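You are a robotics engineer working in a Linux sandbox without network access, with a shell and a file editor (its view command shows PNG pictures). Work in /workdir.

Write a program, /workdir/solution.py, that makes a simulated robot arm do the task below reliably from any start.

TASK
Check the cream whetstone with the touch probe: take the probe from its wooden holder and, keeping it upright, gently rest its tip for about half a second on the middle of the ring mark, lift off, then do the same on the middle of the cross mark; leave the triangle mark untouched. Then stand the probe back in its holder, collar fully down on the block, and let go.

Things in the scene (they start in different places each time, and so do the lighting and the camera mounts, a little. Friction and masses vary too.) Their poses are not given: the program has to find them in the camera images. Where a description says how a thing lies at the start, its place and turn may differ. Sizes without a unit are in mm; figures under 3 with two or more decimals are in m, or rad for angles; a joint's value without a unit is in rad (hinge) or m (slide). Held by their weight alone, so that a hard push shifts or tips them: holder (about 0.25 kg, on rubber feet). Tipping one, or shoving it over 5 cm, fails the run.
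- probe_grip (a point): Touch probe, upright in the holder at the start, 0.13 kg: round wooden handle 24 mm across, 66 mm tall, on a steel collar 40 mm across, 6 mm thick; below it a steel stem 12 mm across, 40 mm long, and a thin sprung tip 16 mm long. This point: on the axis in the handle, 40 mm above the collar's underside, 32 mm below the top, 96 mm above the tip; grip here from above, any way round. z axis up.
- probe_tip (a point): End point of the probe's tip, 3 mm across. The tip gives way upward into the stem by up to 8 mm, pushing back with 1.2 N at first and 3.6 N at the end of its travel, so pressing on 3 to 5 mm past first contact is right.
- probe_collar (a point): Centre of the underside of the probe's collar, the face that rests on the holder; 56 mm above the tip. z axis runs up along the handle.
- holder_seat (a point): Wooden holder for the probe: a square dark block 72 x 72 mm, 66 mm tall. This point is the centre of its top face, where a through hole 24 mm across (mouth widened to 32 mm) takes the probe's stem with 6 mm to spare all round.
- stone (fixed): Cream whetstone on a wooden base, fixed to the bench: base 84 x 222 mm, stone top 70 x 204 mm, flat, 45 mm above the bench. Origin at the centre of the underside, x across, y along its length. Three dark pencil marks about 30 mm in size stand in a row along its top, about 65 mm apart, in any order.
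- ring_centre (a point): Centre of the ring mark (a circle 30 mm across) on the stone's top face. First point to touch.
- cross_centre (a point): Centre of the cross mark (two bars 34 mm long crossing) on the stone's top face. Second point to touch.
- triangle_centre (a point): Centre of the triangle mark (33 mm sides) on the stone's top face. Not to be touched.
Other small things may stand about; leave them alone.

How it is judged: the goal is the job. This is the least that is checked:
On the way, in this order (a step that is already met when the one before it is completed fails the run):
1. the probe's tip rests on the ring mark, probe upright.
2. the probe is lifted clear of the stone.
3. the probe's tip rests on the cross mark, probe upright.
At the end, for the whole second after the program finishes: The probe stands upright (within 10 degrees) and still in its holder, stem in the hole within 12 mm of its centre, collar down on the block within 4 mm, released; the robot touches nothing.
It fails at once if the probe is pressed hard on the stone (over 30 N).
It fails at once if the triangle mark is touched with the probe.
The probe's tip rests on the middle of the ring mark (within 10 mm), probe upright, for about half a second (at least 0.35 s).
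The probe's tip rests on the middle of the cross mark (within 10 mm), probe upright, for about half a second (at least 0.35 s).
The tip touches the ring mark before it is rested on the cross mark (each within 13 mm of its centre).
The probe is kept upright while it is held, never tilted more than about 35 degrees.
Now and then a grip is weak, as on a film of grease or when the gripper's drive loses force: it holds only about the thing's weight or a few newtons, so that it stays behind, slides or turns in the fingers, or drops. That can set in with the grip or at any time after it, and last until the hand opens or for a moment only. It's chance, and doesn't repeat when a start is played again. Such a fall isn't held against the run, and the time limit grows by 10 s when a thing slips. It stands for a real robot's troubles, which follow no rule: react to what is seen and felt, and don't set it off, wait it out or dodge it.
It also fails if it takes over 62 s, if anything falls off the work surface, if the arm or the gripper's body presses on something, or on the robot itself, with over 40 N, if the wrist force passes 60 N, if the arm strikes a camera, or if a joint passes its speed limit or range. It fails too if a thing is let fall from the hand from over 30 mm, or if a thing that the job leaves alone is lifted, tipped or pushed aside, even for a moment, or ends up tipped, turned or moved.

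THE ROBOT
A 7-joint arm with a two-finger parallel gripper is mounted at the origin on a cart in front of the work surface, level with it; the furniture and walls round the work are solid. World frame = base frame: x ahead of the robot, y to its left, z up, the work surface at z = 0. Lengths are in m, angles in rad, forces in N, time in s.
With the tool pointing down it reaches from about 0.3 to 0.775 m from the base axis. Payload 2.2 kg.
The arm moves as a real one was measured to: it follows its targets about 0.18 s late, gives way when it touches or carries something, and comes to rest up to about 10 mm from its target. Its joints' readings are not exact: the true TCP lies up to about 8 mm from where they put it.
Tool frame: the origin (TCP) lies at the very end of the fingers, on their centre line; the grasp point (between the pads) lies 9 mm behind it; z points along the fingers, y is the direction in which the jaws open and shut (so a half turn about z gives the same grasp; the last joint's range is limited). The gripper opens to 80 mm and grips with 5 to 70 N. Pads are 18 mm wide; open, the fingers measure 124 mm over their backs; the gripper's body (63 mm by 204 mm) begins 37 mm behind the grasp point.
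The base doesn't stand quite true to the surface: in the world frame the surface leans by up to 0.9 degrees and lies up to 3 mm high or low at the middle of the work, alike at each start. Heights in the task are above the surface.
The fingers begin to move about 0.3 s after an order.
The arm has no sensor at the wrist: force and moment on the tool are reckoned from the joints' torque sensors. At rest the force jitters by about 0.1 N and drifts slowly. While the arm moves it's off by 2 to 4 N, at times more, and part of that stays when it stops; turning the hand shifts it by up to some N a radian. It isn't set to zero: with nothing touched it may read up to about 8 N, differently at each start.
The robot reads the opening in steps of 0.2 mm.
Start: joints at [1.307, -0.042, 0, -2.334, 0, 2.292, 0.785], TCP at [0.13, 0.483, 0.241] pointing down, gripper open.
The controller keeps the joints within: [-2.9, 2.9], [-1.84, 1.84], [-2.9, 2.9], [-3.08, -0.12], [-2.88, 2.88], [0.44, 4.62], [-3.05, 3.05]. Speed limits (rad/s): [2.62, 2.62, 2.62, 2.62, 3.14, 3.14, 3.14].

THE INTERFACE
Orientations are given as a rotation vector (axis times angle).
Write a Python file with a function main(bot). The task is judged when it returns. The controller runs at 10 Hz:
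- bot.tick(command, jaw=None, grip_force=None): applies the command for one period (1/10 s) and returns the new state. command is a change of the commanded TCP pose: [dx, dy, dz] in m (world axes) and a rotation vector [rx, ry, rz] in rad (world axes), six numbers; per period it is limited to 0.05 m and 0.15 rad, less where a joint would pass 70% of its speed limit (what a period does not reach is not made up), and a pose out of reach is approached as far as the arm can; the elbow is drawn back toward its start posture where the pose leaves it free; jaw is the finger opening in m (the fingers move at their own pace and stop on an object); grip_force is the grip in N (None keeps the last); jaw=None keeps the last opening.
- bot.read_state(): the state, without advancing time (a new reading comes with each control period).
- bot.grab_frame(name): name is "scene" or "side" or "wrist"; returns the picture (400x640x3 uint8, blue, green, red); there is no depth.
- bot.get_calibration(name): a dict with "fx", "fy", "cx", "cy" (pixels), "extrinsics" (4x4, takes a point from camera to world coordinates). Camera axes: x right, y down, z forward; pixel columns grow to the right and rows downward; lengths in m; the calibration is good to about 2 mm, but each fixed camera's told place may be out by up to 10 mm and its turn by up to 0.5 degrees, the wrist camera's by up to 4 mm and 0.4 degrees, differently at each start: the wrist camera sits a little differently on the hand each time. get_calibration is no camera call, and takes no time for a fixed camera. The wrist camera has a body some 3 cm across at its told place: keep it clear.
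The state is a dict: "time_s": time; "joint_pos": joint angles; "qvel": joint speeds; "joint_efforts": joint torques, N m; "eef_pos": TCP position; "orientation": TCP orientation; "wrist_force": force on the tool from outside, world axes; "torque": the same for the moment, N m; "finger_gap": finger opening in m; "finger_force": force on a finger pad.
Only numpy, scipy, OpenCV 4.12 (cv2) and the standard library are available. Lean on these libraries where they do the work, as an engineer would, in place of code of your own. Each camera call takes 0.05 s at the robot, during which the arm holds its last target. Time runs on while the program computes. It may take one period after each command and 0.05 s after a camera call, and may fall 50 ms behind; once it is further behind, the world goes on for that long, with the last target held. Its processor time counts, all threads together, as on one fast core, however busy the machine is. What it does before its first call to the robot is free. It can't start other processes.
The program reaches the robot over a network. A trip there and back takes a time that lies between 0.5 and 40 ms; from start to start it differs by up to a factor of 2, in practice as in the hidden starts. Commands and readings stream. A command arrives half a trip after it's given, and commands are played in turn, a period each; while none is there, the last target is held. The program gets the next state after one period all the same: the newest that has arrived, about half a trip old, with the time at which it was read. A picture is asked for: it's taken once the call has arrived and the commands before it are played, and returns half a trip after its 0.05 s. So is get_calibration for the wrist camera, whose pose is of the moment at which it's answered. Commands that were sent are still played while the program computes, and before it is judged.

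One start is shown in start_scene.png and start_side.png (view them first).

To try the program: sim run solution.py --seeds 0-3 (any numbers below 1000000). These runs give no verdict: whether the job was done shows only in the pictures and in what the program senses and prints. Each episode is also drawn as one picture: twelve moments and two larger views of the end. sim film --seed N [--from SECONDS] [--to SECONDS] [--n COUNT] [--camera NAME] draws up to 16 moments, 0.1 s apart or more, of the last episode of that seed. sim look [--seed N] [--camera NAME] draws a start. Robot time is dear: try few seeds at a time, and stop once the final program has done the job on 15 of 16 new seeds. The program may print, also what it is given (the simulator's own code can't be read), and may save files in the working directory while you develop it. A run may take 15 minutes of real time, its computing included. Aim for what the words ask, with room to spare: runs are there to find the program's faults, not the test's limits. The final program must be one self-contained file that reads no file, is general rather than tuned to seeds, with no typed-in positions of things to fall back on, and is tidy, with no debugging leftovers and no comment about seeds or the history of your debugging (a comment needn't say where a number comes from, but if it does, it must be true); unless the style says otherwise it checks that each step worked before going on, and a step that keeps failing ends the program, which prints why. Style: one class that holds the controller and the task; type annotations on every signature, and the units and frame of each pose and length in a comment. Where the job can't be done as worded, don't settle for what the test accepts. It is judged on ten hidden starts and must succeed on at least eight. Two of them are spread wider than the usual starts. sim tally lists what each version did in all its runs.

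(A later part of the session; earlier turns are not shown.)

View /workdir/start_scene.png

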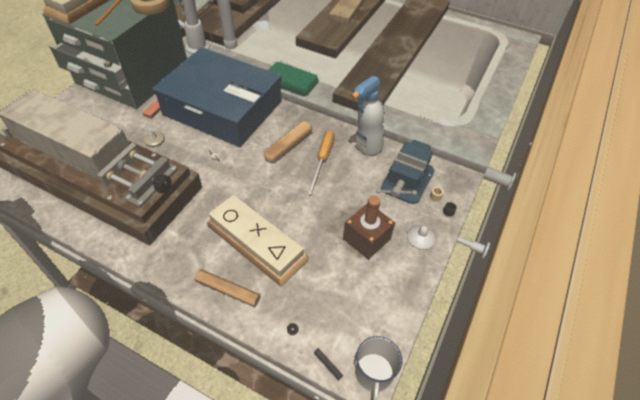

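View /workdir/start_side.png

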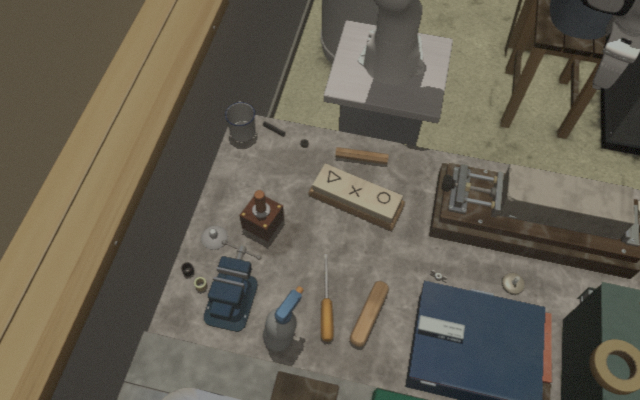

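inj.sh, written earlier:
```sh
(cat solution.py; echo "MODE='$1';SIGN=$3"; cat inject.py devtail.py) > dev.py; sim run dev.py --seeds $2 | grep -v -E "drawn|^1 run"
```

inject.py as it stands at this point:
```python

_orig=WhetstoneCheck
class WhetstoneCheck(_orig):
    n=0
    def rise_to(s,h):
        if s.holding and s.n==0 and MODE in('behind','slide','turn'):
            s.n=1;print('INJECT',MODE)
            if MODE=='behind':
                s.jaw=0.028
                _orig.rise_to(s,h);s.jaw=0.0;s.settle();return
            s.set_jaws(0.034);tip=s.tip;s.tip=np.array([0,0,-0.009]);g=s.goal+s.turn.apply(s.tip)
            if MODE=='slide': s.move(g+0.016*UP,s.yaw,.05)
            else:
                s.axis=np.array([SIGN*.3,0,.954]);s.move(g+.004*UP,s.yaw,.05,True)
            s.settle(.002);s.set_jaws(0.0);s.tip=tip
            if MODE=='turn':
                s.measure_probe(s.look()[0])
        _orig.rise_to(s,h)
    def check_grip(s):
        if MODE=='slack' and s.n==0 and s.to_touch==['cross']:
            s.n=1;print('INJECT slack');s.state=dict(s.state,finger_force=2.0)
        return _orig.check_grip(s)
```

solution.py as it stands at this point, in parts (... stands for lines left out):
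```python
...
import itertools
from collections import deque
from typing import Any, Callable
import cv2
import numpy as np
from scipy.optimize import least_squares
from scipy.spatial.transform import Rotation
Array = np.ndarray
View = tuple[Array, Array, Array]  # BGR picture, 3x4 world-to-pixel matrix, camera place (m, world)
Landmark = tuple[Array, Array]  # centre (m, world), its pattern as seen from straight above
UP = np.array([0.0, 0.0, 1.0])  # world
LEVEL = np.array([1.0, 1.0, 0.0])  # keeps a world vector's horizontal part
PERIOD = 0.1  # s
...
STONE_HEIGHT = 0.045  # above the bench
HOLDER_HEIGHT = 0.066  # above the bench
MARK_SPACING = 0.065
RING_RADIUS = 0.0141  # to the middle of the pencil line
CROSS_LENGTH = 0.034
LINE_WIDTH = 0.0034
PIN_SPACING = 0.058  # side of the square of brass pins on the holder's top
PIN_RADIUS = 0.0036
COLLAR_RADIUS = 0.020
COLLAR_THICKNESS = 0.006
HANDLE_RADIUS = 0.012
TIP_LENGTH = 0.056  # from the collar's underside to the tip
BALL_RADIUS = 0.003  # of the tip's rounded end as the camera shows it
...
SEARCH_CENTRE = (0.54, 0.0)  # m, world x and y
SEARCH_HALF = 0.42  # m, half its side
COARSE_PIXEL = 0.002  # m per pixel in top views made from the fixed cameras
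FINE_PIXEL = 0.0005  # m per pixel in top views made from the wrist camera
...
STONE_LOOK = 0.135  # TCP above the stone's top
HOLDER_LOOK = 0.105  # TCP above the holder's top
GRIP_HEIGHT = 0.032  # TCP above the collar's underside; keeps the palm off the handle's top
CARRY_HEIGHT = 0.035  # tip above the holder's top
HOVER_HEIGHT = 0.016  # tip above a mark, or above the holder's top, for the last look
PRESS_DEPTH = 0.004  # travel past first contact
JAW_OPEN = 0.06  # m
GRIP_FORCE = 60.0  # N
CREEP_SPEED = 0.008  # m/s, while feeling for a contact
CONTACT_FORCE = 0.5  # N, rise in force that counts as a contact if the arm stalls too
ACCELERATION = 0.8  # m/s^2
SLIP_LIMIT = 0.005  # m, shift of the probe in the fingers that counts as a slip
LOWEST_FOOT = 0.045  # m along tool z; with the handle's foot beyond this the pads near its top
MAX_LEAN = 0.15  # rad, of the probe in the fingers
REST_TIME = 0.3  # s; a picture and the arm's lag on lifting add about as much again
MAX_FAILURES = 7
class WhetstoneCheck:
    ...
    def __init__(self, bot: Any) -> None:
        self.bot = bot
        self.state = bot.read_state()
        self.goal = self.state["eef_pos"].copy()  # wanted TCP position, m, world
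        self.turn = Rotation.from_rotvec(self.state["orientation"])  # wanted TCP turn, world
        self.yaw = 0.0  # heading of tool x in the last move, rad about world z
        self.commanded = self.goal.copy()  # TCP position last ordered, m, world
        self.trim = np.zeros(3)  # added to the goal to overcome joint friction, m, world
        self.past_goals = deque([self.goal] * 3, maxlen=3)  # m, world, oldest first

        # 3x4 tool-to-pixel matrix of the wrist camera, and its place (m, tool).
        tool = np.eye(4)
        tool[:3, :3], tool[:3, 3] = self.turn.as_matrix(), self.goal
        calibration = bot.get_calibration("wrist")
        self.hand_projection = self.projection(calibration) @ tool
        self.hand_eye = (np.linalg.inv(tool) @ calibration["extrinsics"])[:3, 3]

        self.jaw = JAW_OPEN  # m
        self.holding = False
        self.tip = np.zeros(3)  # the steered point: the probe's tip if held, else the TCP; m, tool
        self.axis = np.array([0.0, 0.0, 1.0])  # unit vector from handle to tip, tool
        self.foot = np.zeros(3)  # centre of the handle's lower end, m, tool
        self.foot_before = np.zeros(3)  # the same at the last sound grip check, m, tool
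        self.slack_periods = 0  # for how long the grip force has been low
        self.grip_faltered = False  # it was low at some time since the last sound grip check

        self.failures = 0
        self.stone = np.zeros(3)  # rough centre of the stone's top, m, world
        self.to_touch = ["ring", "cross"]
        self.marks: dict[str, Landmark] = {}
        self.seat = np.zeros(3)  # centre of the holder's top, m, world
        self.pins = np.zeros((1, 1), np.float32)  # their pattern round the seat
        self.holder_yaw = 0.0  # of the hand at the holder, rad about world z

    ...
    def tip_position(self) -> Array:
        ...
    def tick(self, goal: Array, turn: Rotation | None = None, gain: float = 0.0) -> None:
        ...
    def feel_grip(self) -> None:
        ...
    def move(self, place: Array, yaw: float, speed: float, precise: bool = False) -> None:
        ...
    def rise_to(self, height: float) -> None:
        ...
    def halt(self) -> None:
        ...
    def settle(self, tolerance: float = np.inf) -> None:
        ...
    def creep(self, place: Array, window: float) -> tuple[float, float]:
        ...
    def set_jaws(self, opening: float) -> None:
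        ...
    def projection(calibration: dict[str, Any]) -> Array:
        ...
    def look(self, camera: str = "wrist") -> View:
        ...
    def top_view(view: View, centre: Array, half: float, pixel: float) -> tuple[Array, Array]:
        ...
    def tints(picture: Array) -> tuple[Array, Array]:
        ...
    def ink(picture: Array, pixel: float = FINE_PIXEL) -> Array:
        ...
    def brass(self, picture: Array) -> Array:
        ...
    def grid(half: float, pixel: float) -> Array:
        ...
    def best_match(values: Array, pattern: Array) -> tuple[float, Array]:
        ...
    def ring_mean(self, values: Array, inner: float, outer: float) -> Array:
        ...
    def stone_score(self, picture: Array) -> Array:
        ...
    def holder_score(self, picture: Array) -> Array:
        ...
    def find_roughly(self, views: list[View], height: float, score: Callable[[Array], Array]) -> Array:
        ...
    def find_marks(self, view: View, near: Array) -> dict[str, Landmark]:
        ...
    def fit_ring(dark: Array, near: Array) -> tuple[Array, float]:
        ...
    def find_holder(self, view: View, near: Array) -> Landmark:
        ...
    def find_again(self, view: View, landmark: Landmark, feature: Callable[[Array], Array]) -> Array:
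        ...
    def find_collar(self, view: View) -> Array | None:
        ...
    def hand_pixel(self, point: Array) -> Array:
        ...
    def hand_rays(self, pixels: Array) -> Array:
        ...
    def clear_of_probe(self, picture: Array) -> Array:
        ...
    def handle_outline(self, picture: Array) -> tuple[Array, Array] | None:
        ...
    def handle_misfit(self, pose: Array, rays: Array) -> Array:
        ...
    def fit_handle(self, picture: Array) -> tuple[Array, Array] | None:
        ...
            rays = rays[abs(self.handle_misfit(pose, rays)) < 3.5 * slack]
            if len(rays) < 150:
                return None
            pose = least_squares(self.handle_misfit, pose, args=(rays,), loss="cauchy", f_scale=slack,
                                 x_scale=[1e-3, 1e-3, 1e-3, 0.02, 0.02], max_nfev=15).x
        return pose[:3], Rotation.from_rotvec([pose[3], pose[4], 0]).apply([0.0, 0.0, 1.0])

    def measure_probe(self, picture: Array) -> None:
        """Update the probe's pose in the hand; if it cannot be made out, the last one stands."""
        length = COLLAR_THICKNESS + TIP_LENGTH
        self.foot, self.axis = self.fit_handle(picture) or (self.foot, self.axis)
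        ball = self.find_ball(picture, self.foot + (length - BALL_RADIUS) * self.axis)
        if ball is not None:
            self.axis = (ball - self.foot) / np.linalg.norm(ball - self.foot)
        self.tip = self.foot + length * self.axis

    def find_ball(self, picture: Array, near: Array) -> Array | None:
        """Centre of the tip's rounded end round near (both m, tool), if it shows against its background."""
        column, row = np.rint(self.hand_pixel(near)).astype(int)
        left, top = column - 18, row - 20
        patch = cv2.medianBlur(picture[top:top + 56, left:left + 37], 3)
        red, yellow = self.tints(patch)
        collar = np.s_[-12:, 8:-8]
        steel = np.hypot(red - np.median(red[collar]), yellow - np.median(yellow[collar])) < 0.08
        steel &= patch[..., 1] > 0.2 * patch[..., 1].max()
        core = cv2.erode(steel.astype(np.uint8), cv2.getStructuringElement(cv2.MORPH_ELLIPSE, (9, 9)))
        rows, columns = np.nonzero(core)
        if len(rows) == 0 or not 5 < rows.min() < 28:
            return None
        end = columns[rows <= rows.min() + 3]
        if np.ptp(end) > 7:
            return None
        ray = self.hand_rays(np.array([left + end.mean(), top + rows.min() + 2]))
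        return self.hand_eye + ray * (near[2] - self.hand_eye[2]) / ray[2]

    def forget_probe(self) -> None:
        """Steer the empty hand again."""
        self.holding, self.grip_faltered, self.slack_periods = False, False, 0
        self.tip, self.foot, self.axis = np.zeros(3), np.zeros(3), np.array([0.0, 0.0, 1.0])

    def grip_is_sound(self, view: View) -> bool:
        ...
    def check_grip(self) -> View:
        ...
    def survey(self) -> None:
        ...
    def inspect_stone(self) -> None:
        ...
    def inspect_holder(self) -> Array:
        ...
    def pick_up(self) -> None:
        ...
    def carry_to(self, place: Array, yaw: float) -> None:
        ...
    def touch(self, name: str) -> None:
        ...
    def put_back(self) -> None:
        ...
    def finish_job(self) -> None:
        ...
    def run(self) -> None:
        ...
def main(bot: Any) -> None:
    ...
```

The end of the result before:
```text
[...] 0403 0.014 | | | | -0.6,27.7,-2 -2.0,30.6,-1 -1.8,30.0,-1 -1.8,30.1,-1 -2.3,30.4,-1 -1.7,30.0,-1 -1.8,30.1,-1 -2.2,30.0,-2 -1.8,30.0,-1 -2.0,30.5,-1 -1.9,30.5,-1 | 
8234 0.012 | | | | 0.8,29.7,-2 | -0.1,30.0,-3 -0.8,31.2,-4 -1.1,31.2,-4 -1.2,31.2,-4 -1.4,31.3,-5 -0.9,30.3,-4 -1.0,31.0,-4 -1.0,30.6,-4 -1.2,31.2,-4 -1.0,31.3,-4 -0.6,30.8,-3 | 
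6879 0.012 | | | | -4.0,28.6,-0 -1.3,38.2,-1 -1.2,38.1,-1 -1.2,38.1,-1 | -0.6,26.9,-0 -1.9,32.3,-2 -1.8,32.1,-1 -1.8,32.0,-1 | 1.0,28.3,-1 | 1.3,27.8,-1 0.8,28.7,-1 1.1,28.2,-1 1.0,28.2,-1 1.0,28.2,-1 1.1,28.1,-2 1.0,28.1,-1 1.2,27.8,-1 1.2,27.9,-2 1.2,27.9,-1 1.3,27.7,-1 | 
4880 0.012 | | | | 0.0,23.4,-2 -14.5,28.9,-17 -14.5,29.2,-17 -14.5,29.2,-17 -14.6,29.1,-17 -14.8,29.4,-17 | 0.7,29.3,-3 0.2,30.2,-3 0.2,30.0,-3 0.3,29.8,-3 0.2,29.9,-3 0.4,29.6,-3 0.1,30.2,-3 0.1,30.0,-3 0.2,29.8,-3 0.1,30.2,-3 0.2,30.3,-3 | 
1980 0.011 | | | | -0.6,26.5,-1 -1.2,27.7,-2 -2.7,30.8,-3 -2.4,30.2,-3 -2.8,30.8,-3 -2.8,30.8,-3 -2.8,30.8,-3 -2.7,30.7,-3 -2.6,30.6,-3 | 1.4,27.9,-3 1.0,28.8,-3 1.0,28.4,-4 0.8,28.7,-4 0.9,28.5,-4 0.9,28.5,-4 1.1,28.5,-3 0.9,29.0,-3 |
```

```bash
cd /workdir; sed -i 's/        end = columns\[rows <= rows.min() + 3\]/        end = columns[rows <= rows.min() + 1]/; s/if np.ptp(end) > 7:/if np.ptp(end) > 5:/' solution.py; cat > a6.py <<'E'
import cv2,numpy as np,pickle,time,glob,sys,re
import solution as S
from scipy.spatial.transform import Rotation as R
np.set_printoptions(precision=1,suppress=True,linewidth=250)
ims=[]
for f in sorted(glob.glob('d/r_*.pkl'))[int(sys.argv[1]):]:
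    L,F,c0,N=pickle.load(open(f,'rb'))
    class B:
        def read_state(s): return c0[1]
        def get_calibration(s,n): return c0[0]
    w=S.WhetstoneCheck(B());g=[i for i in range(1,len(F)) if F[i][3]['finger_gap']<.03<F[i-1][3]['finger_gap']][-1]
    foot,ax=w.fit_handle(F[g][1]);true=R.from_rotvec(F[g][3]['orientation']).inv().apply([0,0,-1]);d=true-ax;o=''
    for i in(g+1,g+3,len(F)-2):
        foot,ax=w.fit_handle(F[i][1]);raw=foot+.059*ax;cor=raw+.085*d;b=w.find_ball(F[i][1],cor)
        o+=' None' if b is None else f' raw{(b-raw)[:2]*1e3} cor{(b-cor)[:2]*1e3}'
    im=cv2.resize(cv2.convertScaleAbs(F[i][1][185:255,265:335],alpha=1.5),None,fx=4,fy=4)
    for p,c in((raw,(0,0,255)),(cor,(0,255,0)),(b,(255,0,0))):
        if p is not None: cv2.circle(im,tuple(((w.hand_pixel(p)-[265,185]+.5)*4).astype(int).tolist()),3,c,-1)
    ims.append(im);print(f[-8:-4],np.degrees(d[:2]),o)
ims+=[ims[0]*0]*(-len(ims)%6)
cv2.imwrite('m.png',np.vstack([np.hstack(ims[i:i+6]) for i in range(0,len(ims),6)]))
E
python3 a6.py 0
```

View /workdir/m.png

```text
4429 [-1.3 -1.3]  raw[ 0.5 -0.2] cor[2.4 1.7] raw[-0.2 -0.3] cor[1.7 1.6] raw[ 0.5 -0.3] cor[2.4 1.6]
0954 [1.7 1.9]  raw[2.8 0.1] cor[ 0.2 -2.8] raw[3.1 0.3] cor[ 0.5 -2.6] raw[3.1 0.3] cor[ 0.5 -2.5]
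3651 [-1.1 -1. ]  raw[ 0.6 -0. ] cor[2.3 1.4] raw[ 0.1 -0.3] cor[1.8 1.2] raw[0.9 0.1] cor[2.6 1.5]
3444 [0.1 1.3]  raw[1.5 0.3] cor[ 1.4 -1.6] raw[1.6 0.1] cor[ 1.4 -1.7] raw[1.3 0.1] cor[ 1.1 -1.7]
6175 [-0.8  1.3]  raw[1.2 0.2] cor[ 2.4 -1.7] raw[ 0.6 -0.4] cor[ 1.8 -2.3] raw[1.2 0.1] cor[ 2.4 -1.8]
7556 [-0.   1.1]  raw[ 1.3 -0. ] cor[ 1.3 -1.7] raw[ 1.3 -0.1] cor[ 1.3 -1.8] raw[ 1.4 -0.2] cor[ 1.5 -1.8]
8651 [1.4 2.7]  raw[2.9 0.3] cor[ 0.8 -3.7] raw[2.8 0.1] cor[ 0.8 -3.9] raw[3.  0.2] cor[ 1.  -3.9]
0403 [1.5 0.2]  raw[2.6 0.7] cor[0.4 0.5] raw[2.7 0.5] cor[0.6 0.2] raw[2.5 0.9] cor[0.4 0.7]
8234 [2.  0.1]  raw[3.3 0.7] cor[0.3 0.5] raw[3.7 1.1] cor[0.7 0.9] raw[3.  0.6] cor[0.  0.4]
6879 [1.1 1. ]  raw[2.8 0.4] cor[ 1.1 -1. ] raw[2.7 0.4] cor[ 1.1 -1.1] raw[2.1 0.1] cor[ 0.5 -1.3]
4880 [2.2 1. ]  raw[3.  0.6] cor[-0.3 -1. ] raw[3.  0.7] cor[-0.2 -0.9] raw[3.6 0.6] cor[ 0.3 -0.9]
1980 [2.  0.9]  raw[2.1 0.3] cor[-0.8 -1. ] raw[3.4 0.9] cor[ 0.4 -0.4] None
```

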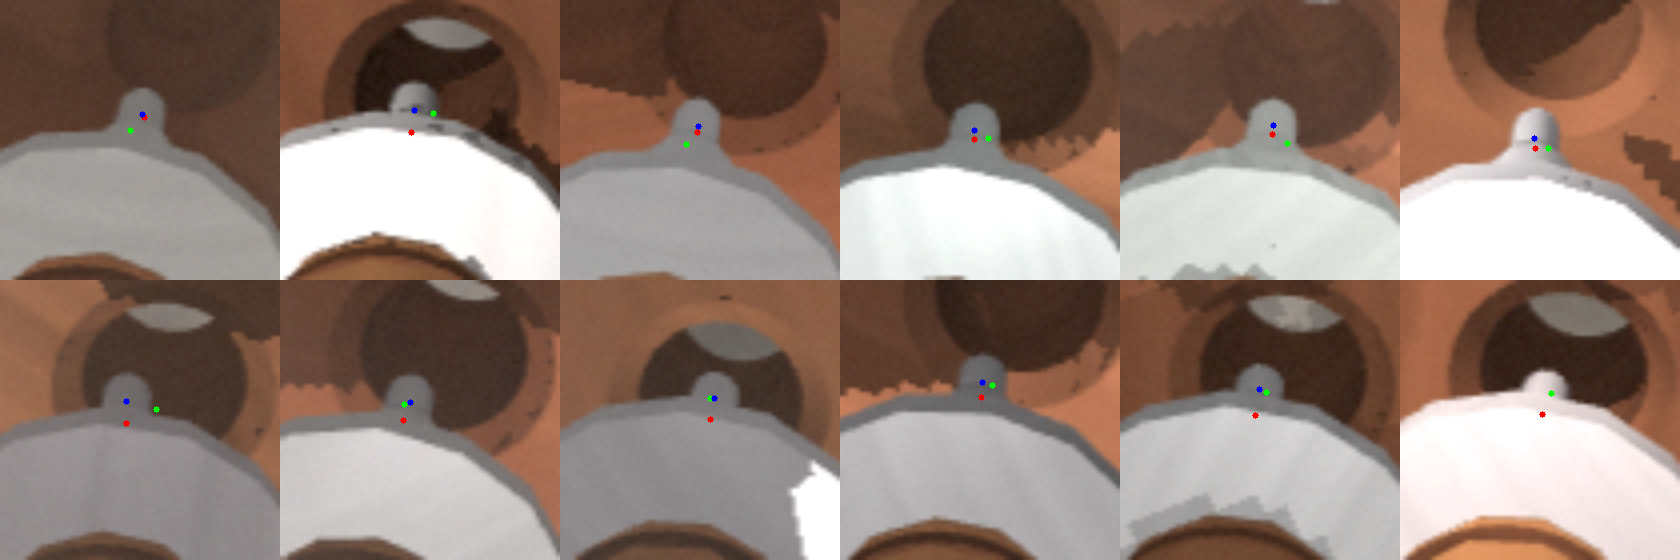

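```bash
cd /workdir; python3 - <<'E'
s=open('solution.py').read()
def cut(a,b,new):
    global s
    i=s.index(a);j=s.index(b,i);s=s[:i]+new+s[j:]
def rep(a,b):
    global s
    assert a in s,a
    s=s.replace(a,b)
cut('    def measure_probe','    def find_ball','''    def measure_probe(self, picture: Array) -> None:
        """Update the probe's pose in the hand; if it cannot be made out, the last one stands."""
        length = COLLAR_THICKNESS + TIP_LENGTH
        handle = self.fit_handle(picture)
        if handle is not None:
            self.foot, axis = handle
            expected = self.foot + (length - BALL_RADIUS) * axis
            ball = self.find_ball(picture, expected)
            if ball is not None:
                self.ball_offset = ball - expected
            towards_ball = expected + self.ball_offset - self.foot
            self.axis = towards_ball / np.linalg.norm(towards_ball)
        self.tip = self.foot + length * self.axis

''')
rep('''        self.foot_before = np.zeros(3)''','''        self.ball_offset = np.zeros(3)  # tip as last seen, less where the handle pointed; m, tool
        self.foot_before = np.zeros(3)''')
rep('''        self.tip, self.foot, self.axis = np.zeros(3), np.zeros(3), np.array([0.0, 0.0, 1.0])
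''','''        self.tip, self.foot, self.ball_offset = np.zeros((3, 3))
        self.axis = np.array([0.0, 0.0, 1.0])
''')
open('solution.py','w').write(s)
E
cat > inject.py <<'E'

_orig=WhetstoneCheck
class WhetstoneCheck(_orig):
    n=0;fake=False
    def feel_grip(s):
        if MODE=='slack' and s.n==0 and s.to_touch==['cross'] and s.state['time_s']>17.5: s.n=1;s.fake=True;print('INJECT slack')
        if s.fake: s.state=dict(s.state,finger_force=8.)
        _orig.feel_grip(s)
    def forget_probe(s): s.fake=False;_orig.forget_probe(s)
    def rise_to(s,h):
        if s.holding and s.n==0 and MODE in('behind','turn'):
            s.n=1;print('INJECT',MODE)
            if MODE=='behind':
                s.jaw=0.026;s.tick(s.goal);s.tick(s.goal)
            else:
                s.holding=False;s.set_jaws(0.034);s.tip=np.array([0,0,-0.009]);g=s.goal+s.turn.apply(s.tip)
                s.axis=np.array([SIGN*.25,0,.968]);s.move(g+.008*UP,s.yaw,.05,True)
                s.settle(.002);s.set_jaws(0.0);s.holding=True;s.measure_probe(s.look()[0])
        _orig.rise_to(s,h)
E
sh inj.sh behind 24 1; sh inj.sh turn 25 1; sh inj.sh slack 26 1; cat solution.py
```

```text
seed 24: ran (44.11 s, 0.19 s of it while the program computed)
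  peaks (forces smoothed over 0.04 s; joint_speed as a share of its limit): {'wrist_N': 2.41, 'joint_speed': 0.53}
  printed:
    INJECT behind
    at 8.6 s: the grip went slack
    at 13.9 s: the grip went slack
    touched the ring: 2.0 mm off centre, pressed 4.0 mm with 3.4 N
    touched the cross: 1.2 mm off centre, pressed 4.2 mm with 3.0 N
    done: both marks touched, the probe stands in its holder
    d/r_1799226345567518164  contact-expected -1.0 off [ 2.1 -0.6 -1.1] |  contact-expected -0.8 off [ 0.8 -0.1 -0.8] |  contact-expected -1.5 off [-0.1 -0.1 -1.5]
    ['42.7 [401,23] find_collar [ 0.6 -0.7  0. ]'] minF 7.291877344250679
seed 25: ran (49.34 s, 0.23 s of it while the program computed)
  peaks (forces smoothed over 0.04 s; joint_speed as a share of its limit): {'wrist_N': 2.42, 'joint_speed': 0.33}
  printed:
    INJECT turn
    at 13.1 s: the probe is not held well any more
    touched the ring: 1.2 mm off centre, pressed 4.0 mm with 2.5 N
    touched the cross: 2.3 mm off centre, pressed 4.1 mm with 2.4 N
    done: both marks touched, the probe stands in its holder
    d/r_1799226381289861374  contact-expected 0.3 off [-0.2  0.1  0.3] |  contact-expected -0.3 off [ 0.9 -0.4 -0.3] |  contact-expected -0.3 off [ 2.   0.1 -0.2] |  contact-expected -1.1 off [ 0.   0.3 -1.1]
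    ['47.9 [451,22] find_collar [ 2.8 -1.8  0. ]'] minF 0.0
seed 26: ran (50.03 s, 0.17 s of it while the program computed)
  peaks (forces smoothed over 0.04 s; joint_speed as a share of its limit): {'wrist_N': 2.46, 'joint_speed': 0.21}
  printed:
    touched the ring: 1.9 mm off centre, pressed 4.1 mm with 2.1 N
    INJECT slack
    at 17.6 s: the grip went slack
    touched the cross: 1.3 mm off centre, pressed 4.5 mm with 1.9 N
    done: both marks touched, the probe stands in its holder
    d/r_1799226417038009754  contact-expected 0.7 off [ 1.7 -0.3  0.7] |  contact-expected -1.4 off [ 0.1  0.3 -1.4] |  contact-expected 1.3 off [ 1.4 -0.4  1.2] |  contact-expected -0.5 off [ 0.1  0.1 -0.6]
    ['48.6 [455,22] find_collar [ 1.9 -1.5  0. ]'] minF 59.80447702109814
"""Check a whetstone with a touch probe: ring mark, cross mark, then back to the holder.

The fixed cameras say roughly where the stone and the holder are. Everything exact, the
probe's place in the hand included, is measured with the wrist camera, so that errors in
its mount and in the joint readings largely cancel. Contacts are found by force.

Units are m, rad, N and s. "World" is the robot's base frame. "Tool" is the TCP frame,
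z along the fingers and y along the jaws' travel; the wrist camera is on its +x side.
"""
import itertools
from collections import deque
from typing import Any, Callable

import cv2
import numpy as np
from scipy.optimize import least_squares
from scipy.spatial.transform import Rotation

Array = np.ndarray
View = tuple[Array, Array, Array]  # BGR picture, 3x4 world-to-pixel matrix, camera place (m, world)
Landmark = tuple[Array, Array]  # centre (m, world), its pattern as seen from straight above

UP = np.array([0.0, 0.0, 1.0])  # world
LEVEL = np.array([1.0, 1.0, 0.0])  # keeps a world vector's horizontal part
PERIOD = 0.1  # s

# Sizes of the things, m.
STONE_HEIGHT = 0.045  # above the bench
HOLDER_HEIGHT = 0.066  # above the bench
MARK_SPACING = 0.065
RING_RADIUS = 0.0141  # to the middle of the pencil line
CROSS_LENGTH = 0.034
LINE_WIDTH = 0.0034
PIN_SPACING = 0.058  # side of the square of brass pins on the holder's top
PIN_RADIUS = 0.0036
COLLAR_RADIUS = 0.020
COLLAR_THICKNESS = 0.006
HANDLE_RADIUS = 0.012
TIP_LENGTH = 0.056  # from the collar's underside to the tip
BALL_RADIUS = 0.003  # of the tip's rounded end as the camera shows it

# Where the fixed cameras search: a square that covers the arm's reach over the bench.
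SEARCH_CENTRE = (0.54, 0.0)  # m, world x and y
SEARCH_HALF = 0.42  # m, half its side
COARSE_PIXEL = 0.002  # m per pixel in top views made from the fixed cameras
FINE_PIXEL = 0.0005  # m per pixel in top views made from the wrist camera

# Heights, m along world z.
STONE_LOOK = 0.135  # TCP above the stone's top
HOLDER_LOOK = 0.105  # TCP above the holder's top
GRIP_HEIGHT = 0.032  # TCP above the collar's underside; keeps the palm off the handle's top
CARRY_HEIGHT = 0.035  # tip above the holder's top
HOVER_HEIGHT = 0.016  # tip above a mark, or above the holder's top, for the last look
PRESS_DEPTH = 0.004  # travel past first contact

JAW_OPEN = 0.06  # m
GRIP_FORCE = 60.0  # N
CREEP_SPEED = 0.008  # m/s, while feeling for a contact
CONTACT_FORCE = 0.5  # N, rise in force that counts as a contact if the arm stalls too
ACCELERATION = 0.8  # m/s^2
SLIP_LIMIT = 0.005  # m, shift of the probe in the fingers that counts as a slip
LOWEST_FOOT = 0.045  # m along tool z; with the handle's foot beyond this the pads near its top
MAX_LEAN = 0.15  # rad, of the probe in the fingers
REST_TIME = 0.3  # s; a picture and the arm's lag on lifting add about as much again
MAX_FAILURES = 7


class WhetstoneCheck:
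    """Arm controller, perception and task. A step that fails raises RuntimeError."""

    def __init__(self, bot: Any) -> None:
        self.bot = bot
        self.state = bot.read_state()
        self.goal = self.state["eef_pos"].copy()  # wanted TCP position, m, world
        self.turn = Rotation.from_rotvec(self.state["orientation"])  # wanted TCP turn, world
        self.yaw = 0.0  # heading of tool x in the last move, rad about world z
        self.commanded = self.goal.copy()  # TCP position last ordered, m, world
        self.trim = np.zeros(3)  # added to the goal to overcome joint friction, m, world
        self.past_goals = deque([self.goal] * 3, maxlen=3)  # m, world, oldest first

        # 3x4 tool-to-pixel matrix of the wrist camera, and its place (m, tool).
        tool = np.eye(4)
        tool[:3, :3], tool[:3, 3] = self.turn.as_matrix(), self.goal
        calibration = bot.get_calibration("wrist")
        self.hand_projection = self.projection(calibration) @ tool
        self.hand_eye = (np.linalg.inv(tool) @ calibration["extrinsics"])[:3, 3]

        self.jaw = JAW_OPEN  # m
        self.holding = False
        self.tip = np.zeros(3)  # the steered point: the probe's tip if held, else the TCP; m, tool
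        self.axis = np.array([0.0, 0.0, 1.0])  # unit vector from handle to tip, tool
        self.foot = np.zeros(3)  # centre of the handle's lower end, m, tool
        self.ball_offset = np.zeros(3)  # tip as last seen, less where the handle pointed; m, tool
        self.foot_before = np.zeros(3)  # the same at the last sound grip check, m, tool
        self.slack_periods = 0  # for how long the grip force has been low
        self.grip_faltered = False  # it was low at some time since the last sound grip check

        self.failures = 0
        self.stone = np.zeros(3)  # rough centre of the stone's top, m, world
        self.to_touch = ["ring", "cross"]
        self.marks: dict[str, Landmark] = {}
        self.seat = np.zeros(3)  # centre of the holder's top, m, world
        self.pins = np.zeros((1, 1), np.float32)  # their pattern round the seat
        self.holder_yaw = 0.0  # of the hand at the holder, rad about world z

    # ------------------------------------------------------------------ arm control

    def tip_position(self) -> Array:
        """Measured place of the steered point (m, world)."""
        return self.state["eef_pos"] + Rotation.from_rotvec(self.state["orientation"]).apply(self.tip)

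    def tick(self, goal: Array, turn: Rotation | None = None, gain: float = 0.0) -> None:
        """Order a TCP pose (m, world) for one period; gain feeds the sideways error into the trim."""
        turn = self.turn if turn is None else turn
        due = 0.6 * self.past_goals[0] + 0.4 * self.past_goals[1]  # the arm follows late
        error = due + self.turn.apply(self.tip) - self.tip_position()
        self.trim = np.clip(self.trim + gain * error * LEVEL, -0.014, 0.014)
        step = np.r_[goal + self.trim - self.commanded, (turn * self.turn.inv()).as_rotvec()]
        self.state = self.bot.tick(step, jaw=self.jaw, grip_force=GRIP_FORCE)
        self.commanded, self.goal, self.turn = goal + self.trim, goal, turn
        self.past_goals.append(goal)
        if self.holding:
            self.feel_grip()

    def feel_grip(self) -> None:
        """Break off the current step if the probe is lost, or if the grip goes slack before a touch."""
        if self.state["finger_gap"] < HANDLE_RADIUS:
            self.forget_probe()
            raise RuntimeError("the probe slipped out of the fingers")
        slack = self.state["finger_force"] < 0.5 * GRIP_FORCE
        self.slack_periods = self.slack_periods + 1 if slack else 0
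        self.grip_faltered |= slack
        if self.slack_periods == 2 and self.to_touch:
            raise RuntimeError("the grip went slack")

    def move(self, place: Array, yaw: float, speed: float, precise: bool = False) -> None:
        """Take the steered point straight to place (m, world), the probe upright.

        yaw is the heading of tool x (rad about world z) and speed the highest mean speed (m/s).
        A precise move corrects its sideways error as it goes, and stops at a smaller force.
        """
        self.yaw = yaw
        lean = np.cross(self.axis, [0.0, 0.0, 1.0])  # rad, tool
        turn = Rotation.from_euler("xz", [np.pi, yaw]) * Rotation.from_rotvec(lean)
        start, start_turn, start_trim = self.goal, self.turn, self.trim
        shift = place - turn.apply(self.tip) - start
        twist = (turn * start_turn.inv()).as_rotvec()
        distance = np.linalg.norm(shift)
        seconds = max(distance / speed, np.sqrt(6 * distance / ACCELERATION), np.linalg.norm(twist) / 0.8)
        force = self.state["wrist_force"]
        for phase in np.linspace(0.0, 1.0, int(seconds / PERIOD) + 2)[1:]:
            share = phase * phase * (3 - 2 * phase)
            if not precise:
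                self.trim = start_trim * (1 - share)
            self.tick(start + share * shift, Rotation.from_rotvec(share * twist) * start_turn,
                      0.25 if precise else 0.0)
            if np.linalg.norm(self.state["wrist_force"] - force) > (9.0 if precise else 22.0):
                self.halt()
                raise RuntimeError("the hand or the probe ran into something")

    def rise_to(self, height: float) -> None:
        """Lift the steered point straight up to height (m, world) if it is well below it."""
        if self.tip_position()[2] < height - 0.012:
            self.move((self.goal + self.turn.apply(self.tip)) * LEVEL + height * UP, self.yaw, 0.12)
            self.tick(self.goal)

    def halt(self) -> None:
        """Draw the goal back to where the arm is."""
        self.trim = np.zeros(3)
        self.tick(self.state["eef_pos"].copy())

    def settle(self, tolerance: float = np.inf) -> None:
        """Wait until the arm is at rest and sideways within tolerance (m) of its goal."""
        for count in range(15):
            before = self.tip_position()
            near = np.linalg.norm((self.goal + self.turn.apply(self.tip) - before) * LEVEL) < tolerance
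            self.tick(self.goal, gain=0.0 if near else 0.3)
            if count >= 2 and near and np.linalg.norm(self.tip_position() - before) < 0.0008:
                return

    def creep(self, place: Array, window: float) -> tuple[float, float]:
        """Lower the steered point onto place (m, world) until the arm stalls and the force rises.

        Both are needed, since the force reading wanders by about as much as the tip first pushes.
        The contact must come within window (m) of place's height. Returns the point's height
        at the contact (m, world) and the vertical force reading before it (N).
        """
        heights, forces = [self.tip_position()[2]], [self.state["wrist_force"][2]]
        while heights[-1] > place[2] - window and len(forces) < 60:
            sideways = (place - self.turn.apply(self.tip) - self.goal) * LEVEL
            speed = CREEP_SPEED * (2 if heights[-1] > place[2] + 2 * window else 1)
            self.tick(self.goal + 0.5 * sideways - speed * PERIOD * UP, gain=0.2)
            heights.append(self.tip_position()[2])
            forces.append(self.state["wrist_force"][2])
            if len(forces) < 5:
                continue
            free = float(np.median(forces[-6:-3]))
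            stalled = heights[-3] - heights[-1] < 0.8 * CREEP_SPEED * PERIOD
            if stalled and np.mean(forces[-2:]) > free + CONTACT_FORCE and heights[-1] < place[2] + window:
                return heights[-2], free
            if forces[-1] > min(forces) + 6.0:
                self.halt()
                raise RuntimeError("met something hard on the way down")
        raise RuntimeError("felt no contact where the surface should be")

    def set_jaws(self, opening: float) -> None:
        """Move the fingers toward opening (m) and wait until they stop."""
        self.jaw = opening
        for count in range(20):
            gap = self.state["finger_gap"]
            self.tick(self.goal)
            if count >= 5 and abs(self.state["finger_gap"] - gap) < 0.0005:
                return

    # ------------------------------------------------------------------ pictures

    @staticmethod
    def projection(calibration: dict[str, Any]) -> Array:
        """3x4 matrix from world points (m) to pixels."""
        lens = np.array([[calibration["fx"], 0, calibration["cx"]],
                         [0, calibration["fy"], calibration["cy"]], [0, 0, 1]])
        return lens @ np.linalg.inv(calibration["extrinsics"])[:3]

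    def look(self, camera: str = "wrist") -> View:
        picture = self.bot.grab_frame(camera)
        calibration = self.bot.get_calibration(camera)
        return picture, self.projection(calibration), np.asarray(calibration["extrinsics"])[:3, 3]

    @staticmethod
    def top_view(view: View, centre: Array, half: float, pixel: float) -> tuple[Array, Array]:
        """Redraw the level square round centre (m, world), half (m) each way, from above.

        Returns the picture and the 3x3 matrix from its (column, row, 1) to the world (m).
        """
        reach = round(half / pixel)
        to_world = np.array([[pixel, 0, centre[0] - reach * pixel],
                             [0, pixel, centre[1] - reach * pixel], [0, 0, centre[2]], [0, 0, 1]])
        picture = cv2.warpPerspective(view[0], view[1] @ to_world, (2 * reach + 1,) * 2,
                                      flags=cv2.INTER_LINEAR | cv2.WARP_INVERSE_MAP)
        return picture, to_world[:3]

    @staticmethod
    def tints(picture: Array) -> tuple[Array, Array]:
        """Redness and yellowness as log colour ratios, which shadows hardly change."""
        level = np.log(picture + np.float32(4))
        return level[..., 2] - level[..., 1], level[..., 1] - level[..., 0]

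    @staticmethod
    def ink(picture: Array, pixel: float = FINE_PIXEL) -> Array:
< truncated lines 281-411 >
...ands in the holder."""
        picture, to_world = self.top_view(view, self.seat, 0.034, FINE_PIXEL)
        red = cv2.medianBlur(self.tints(picture)[0], 3)
        grey, brown = np.percentile(red, [4, 60])
        if brown - grey < 0.1:
            return None
        steel = np.uint8(red < 0.6 * grey + 0.4 * brown)
        steel = cv2.morphologyEx(steel, cv2.MORPH_OPEN, np.ones((3, 3), np.uint8))
        outlines, _ = cv2.findContours(steel, cv2.RETR_EXTERNAL, cv2.CHAIN_APPROX_SIMPLE)
        for outline in outlines:
            centre, radius = cv2.minEnclosingCircle(outline)
            collar = to_world @ [*centre, 1]
            if abs(radius * FINE_PIXEL - COLLAR_RADIUS) < 0.003 and np.linalg.norm(collar - self.seat) < 0.012:
                return collar
        return None

    # ------------------------------------------------------------------ the probe in the hand

    def hand_pixel(self, point: Array) -> Array:
        """Wrist camera pixel (column, row) of a point (m, tool)."""
        pixel = self.hand_projection @ np.r_[point, 1.0]
        return pixel[:2] / pixel[2]

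    def hand_rays(self, pixels: Array) -> Array:
        """Directions (tool) in which the wrist camera sees pixels (column, row)."""
        return np.insert(pixels, 2, 1, axis=-1) @ np.linalg.inv(self.hand_projection[:, :3]).T

    def clear_of_probe(self, picture: Array) -> Array:
        """Mask of the wrist picture: 0 on and just round the probe's collar and tip, else 1."""
        clear = np.ones(picture.shape[:2], np.float32)
        for centre, radius in ((self.foot + 0.5 * COLLAR_THICKNESS * self.axis, COLLAR_RADIUS),
                               (self.tip - 0.02 * self.axis, 2 * BALL_RADIUS),
                               (self.tip - BALL_RADIUS * self.axis, BALL_RADIUS)):
            pixel = self.hand_pixel(centre)
            size = np.linalg.norm(self.hand_pixel(centre + [0, radius + 0.001, 0]) - pixel)
            cv2.circle(clear, tuple(np.rint(pixel).astype(int).tolist()), round(size), 0, -1)
        return clear

    def handle_outline(self, picture: Array) -> tuple[Array, Array] | None:
        """Pixels on the edge of the brown handle, and the one where its front meets the collar."""
        red = cv2.medianBlur(self.tints(picture)[0], 3)
        front = np.array([HANDLE_RADIUS, self.foot[1], 0.0])  # m, tool
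        track = np.array([self.hand_pixel(front + [0, 0, z]) for z in np.arange(-0.012, 0.09, 0.0005)])
        track = np.rint(track[track[:, 1] < len(red) - 1]).astype(int)
        along = red[track[:, 1], track[:, 0]]
        brown, grey = np.median(along[:20]), np.percentile(along, 10)
        if brown - grey < 0.12:
            return None
        end = track[np.argmax(along < (brown + grey) / 2)]
        outlines, _ = cv2.findContours(np.uint8(red > (brown + grey) / 2), cv2.RETR_LIST, cv2.CHAIN_APPROX_NONE)
        edge = np.vstack(outlines)[:, 0]
        close = (abs(edge[:, 0] - end[0]) < 80) & (edge[:, 1] > end[1] - 6) & (edge[:, 1] < len(red) - 2)
        return edge[close], end

    def handle_misfit(self, pose: Array, rays: Array) -> Array:
        """Gap (m) from each ray (tool) to the handle; pose is its foot (m, tool) and lean (rad about x, y)."""
        frame = Rotation.from_rotvec([pose[3], pose[4], 0]).as_matrix()
        eye, sight = (self.hand_eye - pose[:3]) @ frame, rays @ frame
        nearest = -(sight[:, :2] @ eye[:2]) / (sight[:, :2] ** 2).sum(axis=1)
        reach = np.minimum(nearest, -eye[2] / sight[:, 2])
        return np.linalg.norm(eye[:2] + reach[:, None] * sight[:, :2], axis=1) - HANDLE_RADIUS

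    def fit_handle(self, picture: Array) -> tuple[Array, Array] | None:
        """The handle's foot (m, tool) and axis (tool), from a cylinder fitted to its outline."""
        outline = self.handle_outline(picture)
        if outline is None:
            return None
        rays, end_ray = (self.hand_rays(pixels) for pixels in outline)

        # The probe can only slide along its axis and turn about the pads, 9 mm behind the TCP.
        guesses = []
        for lean in np.linspace(-0.6, 0.6, 25):
            axis, front = np.array([np.sin(lean), 0, np.cos(lean)]), np.array([np.cos(lean), 0, -np.sin(lean)])
            for offset in (-0.004, 0.0, 0.004):
                pivot = np.array([offset, self.foot[1], -0.009])
                end = self.hand_eye + end_ray * (HANDLE_RADIUS + (pivot - self.hand_eye) @ front) / (end_ray @ front)
                guesses.append(np.r_[pivot + axis * ((end - pivot) @ axis), 0, lean])
        pose = min(guesses, key=lambda guess: np.minimum(abs(self.handle_misfit(guess, rays)), 0.002).sum())
        for slack in (0.001, 0.0004):
            rays = rays[abs(self.handle_misfit(pose, rays)) < 3.5 * slack]
            if len(rays) < 150:
                return None
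            pose = least_squares(self.handle_misfit, pose, args=(rays,), loss="cauchy", f_scale=slack,
                                 x_scale=[1e-3, 1e-3, 1e-3, 0.02, 0.02], max_nfev=15).x
        return pose[:3], Rotation.from_rotvec([pose[3], pose[4], 0]).apply([0.0, 0.0, 1.0])

    def measure_probe(self, picture: Array) -> None:
        """Update the probe's pose in the hand; if it cannot be made out, the last one stands."""
        length = COLLAR_THICKNESS + TIP_LENGTH
        handle = self.fit_handle(picture)
        if handle is not None:
            self.foot, axis = handle
            expected = self.foot + (length - BALL_RADIUS) * axis
            ball = self.find_ball(picture, expected)
            if ball is not None:
                self.ball_offset = ball - expected
            towards_ball = expected + self.ball_offset - self.foot
            self.axis = towards_ball / np.linalg.norm(towards_ball)
        self.tip = self.foot + length * self.axis

    def find_ball(self, picture: Array, near: Array) -> Array | None:
        """Centre of the tip's rounded end round near (both m, tool), if it shows against its background."""
        column, row = np.rint(self.hand_pixel(near)).astype(int)
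        left, top = column - 18, row - 20
        patch = cv2.medianBlur(picture[top:top + 56, left:left + 37], 3)
        red, yellow = self.tints(patch)
        collar = np.s_[-12:, 8:-8]
        steel = np.hypot(red - np.median(red[collar]), yellow - np.median(yellow[collar])) < 0.08
        steel &= patch[..., 1] > 0.2 * patch[..., 1].max()
        core = cv2.erode(steel.astype(np.uint8), cv2.getStructuringElement(cv2.MORPH_ELLIPSE, (9, 9)))
        rows, columns = np.nonzero(core)
        if len(rows) == 0 or not 5 < rows.min() < 28:
            return None
        end = columns[rows <= rows.min() + 1]
        if np.ptp(end) > 5:
            return None
        ray = self.hand_rays(np.array([left + end.mean(), top + rows.min() + 2]))
        return self.hand_eye + ray * (near[2] - self.hand_eye[2]) / ray[2]

    def forget_probe(self) -> None:
        """Steer the empty hand again."""
        self.holding, self.grip_faltered, self.slack_periods = False, False, 0
        self.tip, self.foot, self.ball_offset = np.zeros((3, 3))
        self.axis = np.array([0.0, 0.0, 1.0])

    def grip_is_sound(self, view: View) -> bool:
        """Measure the probe and say whether the job can go on without a fresh grip.

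        A slip is accepted only if it is small and its cause, a dip in the grip force, has passed.
        """
        self.measure_probe(view[0])
        slipped = np.linalg.norm(self.foot - self.foot_before) > SLIP_LIMIT
        well_placed = self.foot[2] < LOWEST_FOOT and self.axis[2] > np.cos(MAX_LEAN)
        if self.slack_periods or not well_placed or (slipped and not self.grip_faltered):
            return False
        if self.grip_faltered:
            self.foot_before, self.grip_faltered = self.foot, False
        return True

    def check_grip(self) -> View:
        """Take a wrist view, and fail unless the grip is sound."""
        view = self.look()
        if not self.grip_is_sound(view):
            raise RuntimeError("the probe is not held well any more")
        return view

    # ------------------------------------------------------------------ the task

    def survey(self) -> None:
        """Find the stone and the holder with the fixed cameras."""
        views = [self.look("scene"), self.look("side")]
        self.stone = self.find_roughly(views, STONE_HEIGHT, self.stone_score)
        self.seat = self.find_roughly(views, HOLDER_HEIGHT, self.holder_score)
        # The further to the right, the more the wide hand turns its narrow side to the wall.
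        self.holder_yaw = float(np.interp(-self.seat[1], [0.18, 0.30], [0.0, 1.2]))

    def inspect_stone(self) -> None:
        """Find the marks from close by; after a failure from higher up, for other shadows and glare."""
        place = self.stone + (STONE_LOOK + 0.02 * (self.failures % 4)) * UP
        self.move(place + 0.03 * UP, 0.0, 0.25)
        self.move(place, 0.0, 0.12)
        self.settle()
        self.marks = self.find_marks(self.look(), self.stone)

    def inspect_holder(self) -> Array:
        """Look at the holder with the empty hand. Returns the standing probe's collar (m, world)."""
        if self.jaw < JAW_OPEN:
            self.set_jaws(JAW_OPEN)
        place = self.seat + (HOLDER_LOOK + 0.012 * (self.failures % 4)) * UP
        self.rise_to(place[2])
        self.move(place, self.holder_yaw, 0.2)
        self.settle()
        view = self.look()
        self.seat, self.pins = self.find_holder(view, self.seat)
        collar = self.find_collar(view)
        if collar is None:
            raise RuntimeError("the probe is not standing in its holder")
        return collar

    def pick_up(self) -> None:
        """Grip the probe and draw it out of the holder."""
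        collar = self.inspect_holder()
        self.move(collar + GRIP_HEIGHT * UP, self.holder_yaw, 0.07, precise=True)
        self.settle(0.002)
        self.set_jaws(0.0)
        if abs(self.state["finger_gap"] - 2 * HANDLE_RADIUS) > 0.004:
            raise RuntimeError("the fingers did not close on the handle")
        self.foot = np.array([0.0, 0.0, self.state["eef_pos"][2] - collar[2] - COLLAR_THICKNESS])
        self.measure_probe(self.look()[0])
        self.holding, self.foot_before = True, self.foot
        self.rise_to(self.seat[2] + CARRY_HEIGHT)
        self.settle()
        self.check_grip()
        self.foot_before = self.foot  # seen better now that the brown holder is not close behind it

    def carry_to(self, place: Array, yaw: float) -> None:
        """Take the tip over place (m, world), clear of holder and stone; yaw in rad about world z."""
        height = self.seat[2] + CARRY_HEIGHT
        self.rise_to(height)
        self.move(place * LEVEL + height * UP, yaw, 0.2)

    def touch(self, name: str) -> None:
        """Rest the tip on the middle of a mark, then lift it off."""
        centre, pattern = self.marks[name]
        self.carry_to(centre, 0.0)
        self.check_grip()
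        self.move(centre + HOVER_HEIGHT * UP, 0.0, 0.07, precise=True)
        self.settle()
        centre = self.find_again(self.check_grip(), (centre, pattern), self.ink)
        contact, free = self.creep(centre, 0.007)

        # The arm is about as soft as the tip's spring, so it is led on until it nears the depth.
        self.tick(self.goal - 0.003 * UP)
        for _ in range(12):
            depth, force = contact - self.tip_position()[2], self.state["wrist_force"][2] - free
            if depth > PRESS_DEPTH - 0.0018 and force > 1.4 or force > 3.0:
                break
            self.tick(self.goal - CREEP_SPEED * PERIOD * UP)
        forces = []
        for _ in range(round(REST_TIME / PERIOD)):
            self.tick(self.goal)
            forces.append(self.state["wrist_force"][2] - free)
        foot, _ = self.fit_handle(self.look()[0]) or (self.foot, self.axis)
        miss = np.linalg.norm((self.tip_position() - centre) * LEVEL)
        depth = contact - self.tip_position()[2]
        report = f"{name}: {miss * 1e3:.1f} mm off centre, pressed {depth * 1e3:.1f} mm with {np.mean(forces):.1f} N"
        if min(forces) < 0.7 or miss > 0.006 or np.linalg.norm(foot - self.foot) > SLIP_LIMIT:
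            raise RuntimeError(f"unsure of the touch on the {report}")
        print(f"touched the {report}")
        self.to_touch.remove(name)
        self.tick(self.goal + 0.008 * UP)  # breaks the joints' friction, so the tip leaves promptly
        self.rise_to(self.seat[2] + CARRY_HEIGHT)

    def put_back(self) -> None:
        """Lower the probe into the holder until the collar is felt to land, and let go."""
        self.measure_probe(self.look()[0])
        if np.linalg.norm((self.tip_position() - self.seat) * LEVEL) > 0.015:
            self.carry_to(self.seat, self.holder_yaw)
            self.measure_probe(self.look()[0])
        if self.tip_position()[2] > self.seat[2] - 0.015:
            self.move(self.seat + HOVER_HEIGHT * UP, self.holder_yaw, 0.07, precise=True)
            self.settle()
            view = self.look()
            self.measure_probe(view[0])
            self.seat = self.find_again(view, (self.seat, self.pins), self.brass)
            self.move(self.seat + 0.004 * UP, self.holder_yaw, 0.013, precise=True)
            self.settle(0.004)
        seated = self.seat - TIP_LENGTH * UP
        if self.tip_position()[2] > seated[2] + 0.016:
            self.move(seated + 0.012 * UP, self.holder_yaw, 0.05, precise=True)
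        if self.tip_position()[2] > seated[2] + 0.004:  # else the probe has slid home by itself
            self.creep(seated, 0.006)
        self.forget_probe()
        self.set_jaws(JAW_OPEN)

    def finish_job(self) -> None:
        """Do what is left of the job, from whatever state the last step left."""
        if not self.marks:
            self.inspect_stone()
        if self.holding and self.to_touch and not self.grip_is_sound(self.look()):
            self.put_back()
        if self.to_touch and not self.holding:
            self.pick_up()
        while self.to_touch:
            self.touch(self.to_touch[0])
        if self.holding:
            self.put_back()
        self.inspect_holder()

    def run(self) -> None:
        """Work until the job is done or has failed too often."""
        self.survey()
        while self.failures < MAX_FAILURES:
            try:
                self.finish_job()
                print("done: both marks touched, the probe stands in its holder")
                return
            except RuntimeError as fault:
                self.failures += 1
                print(f"at {self.state['time_s']:.1f} s: {fault}")
        print("giving up: the job keeps failing for the reasons above")
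        if self.holding:
            try:
                self.put_back()
            except RuntimeError as fault:
                print(f"could not put the probe back: {fault}")


def main(bot: Any) -> None:
    WhetstoneCheck(bot).run()
```

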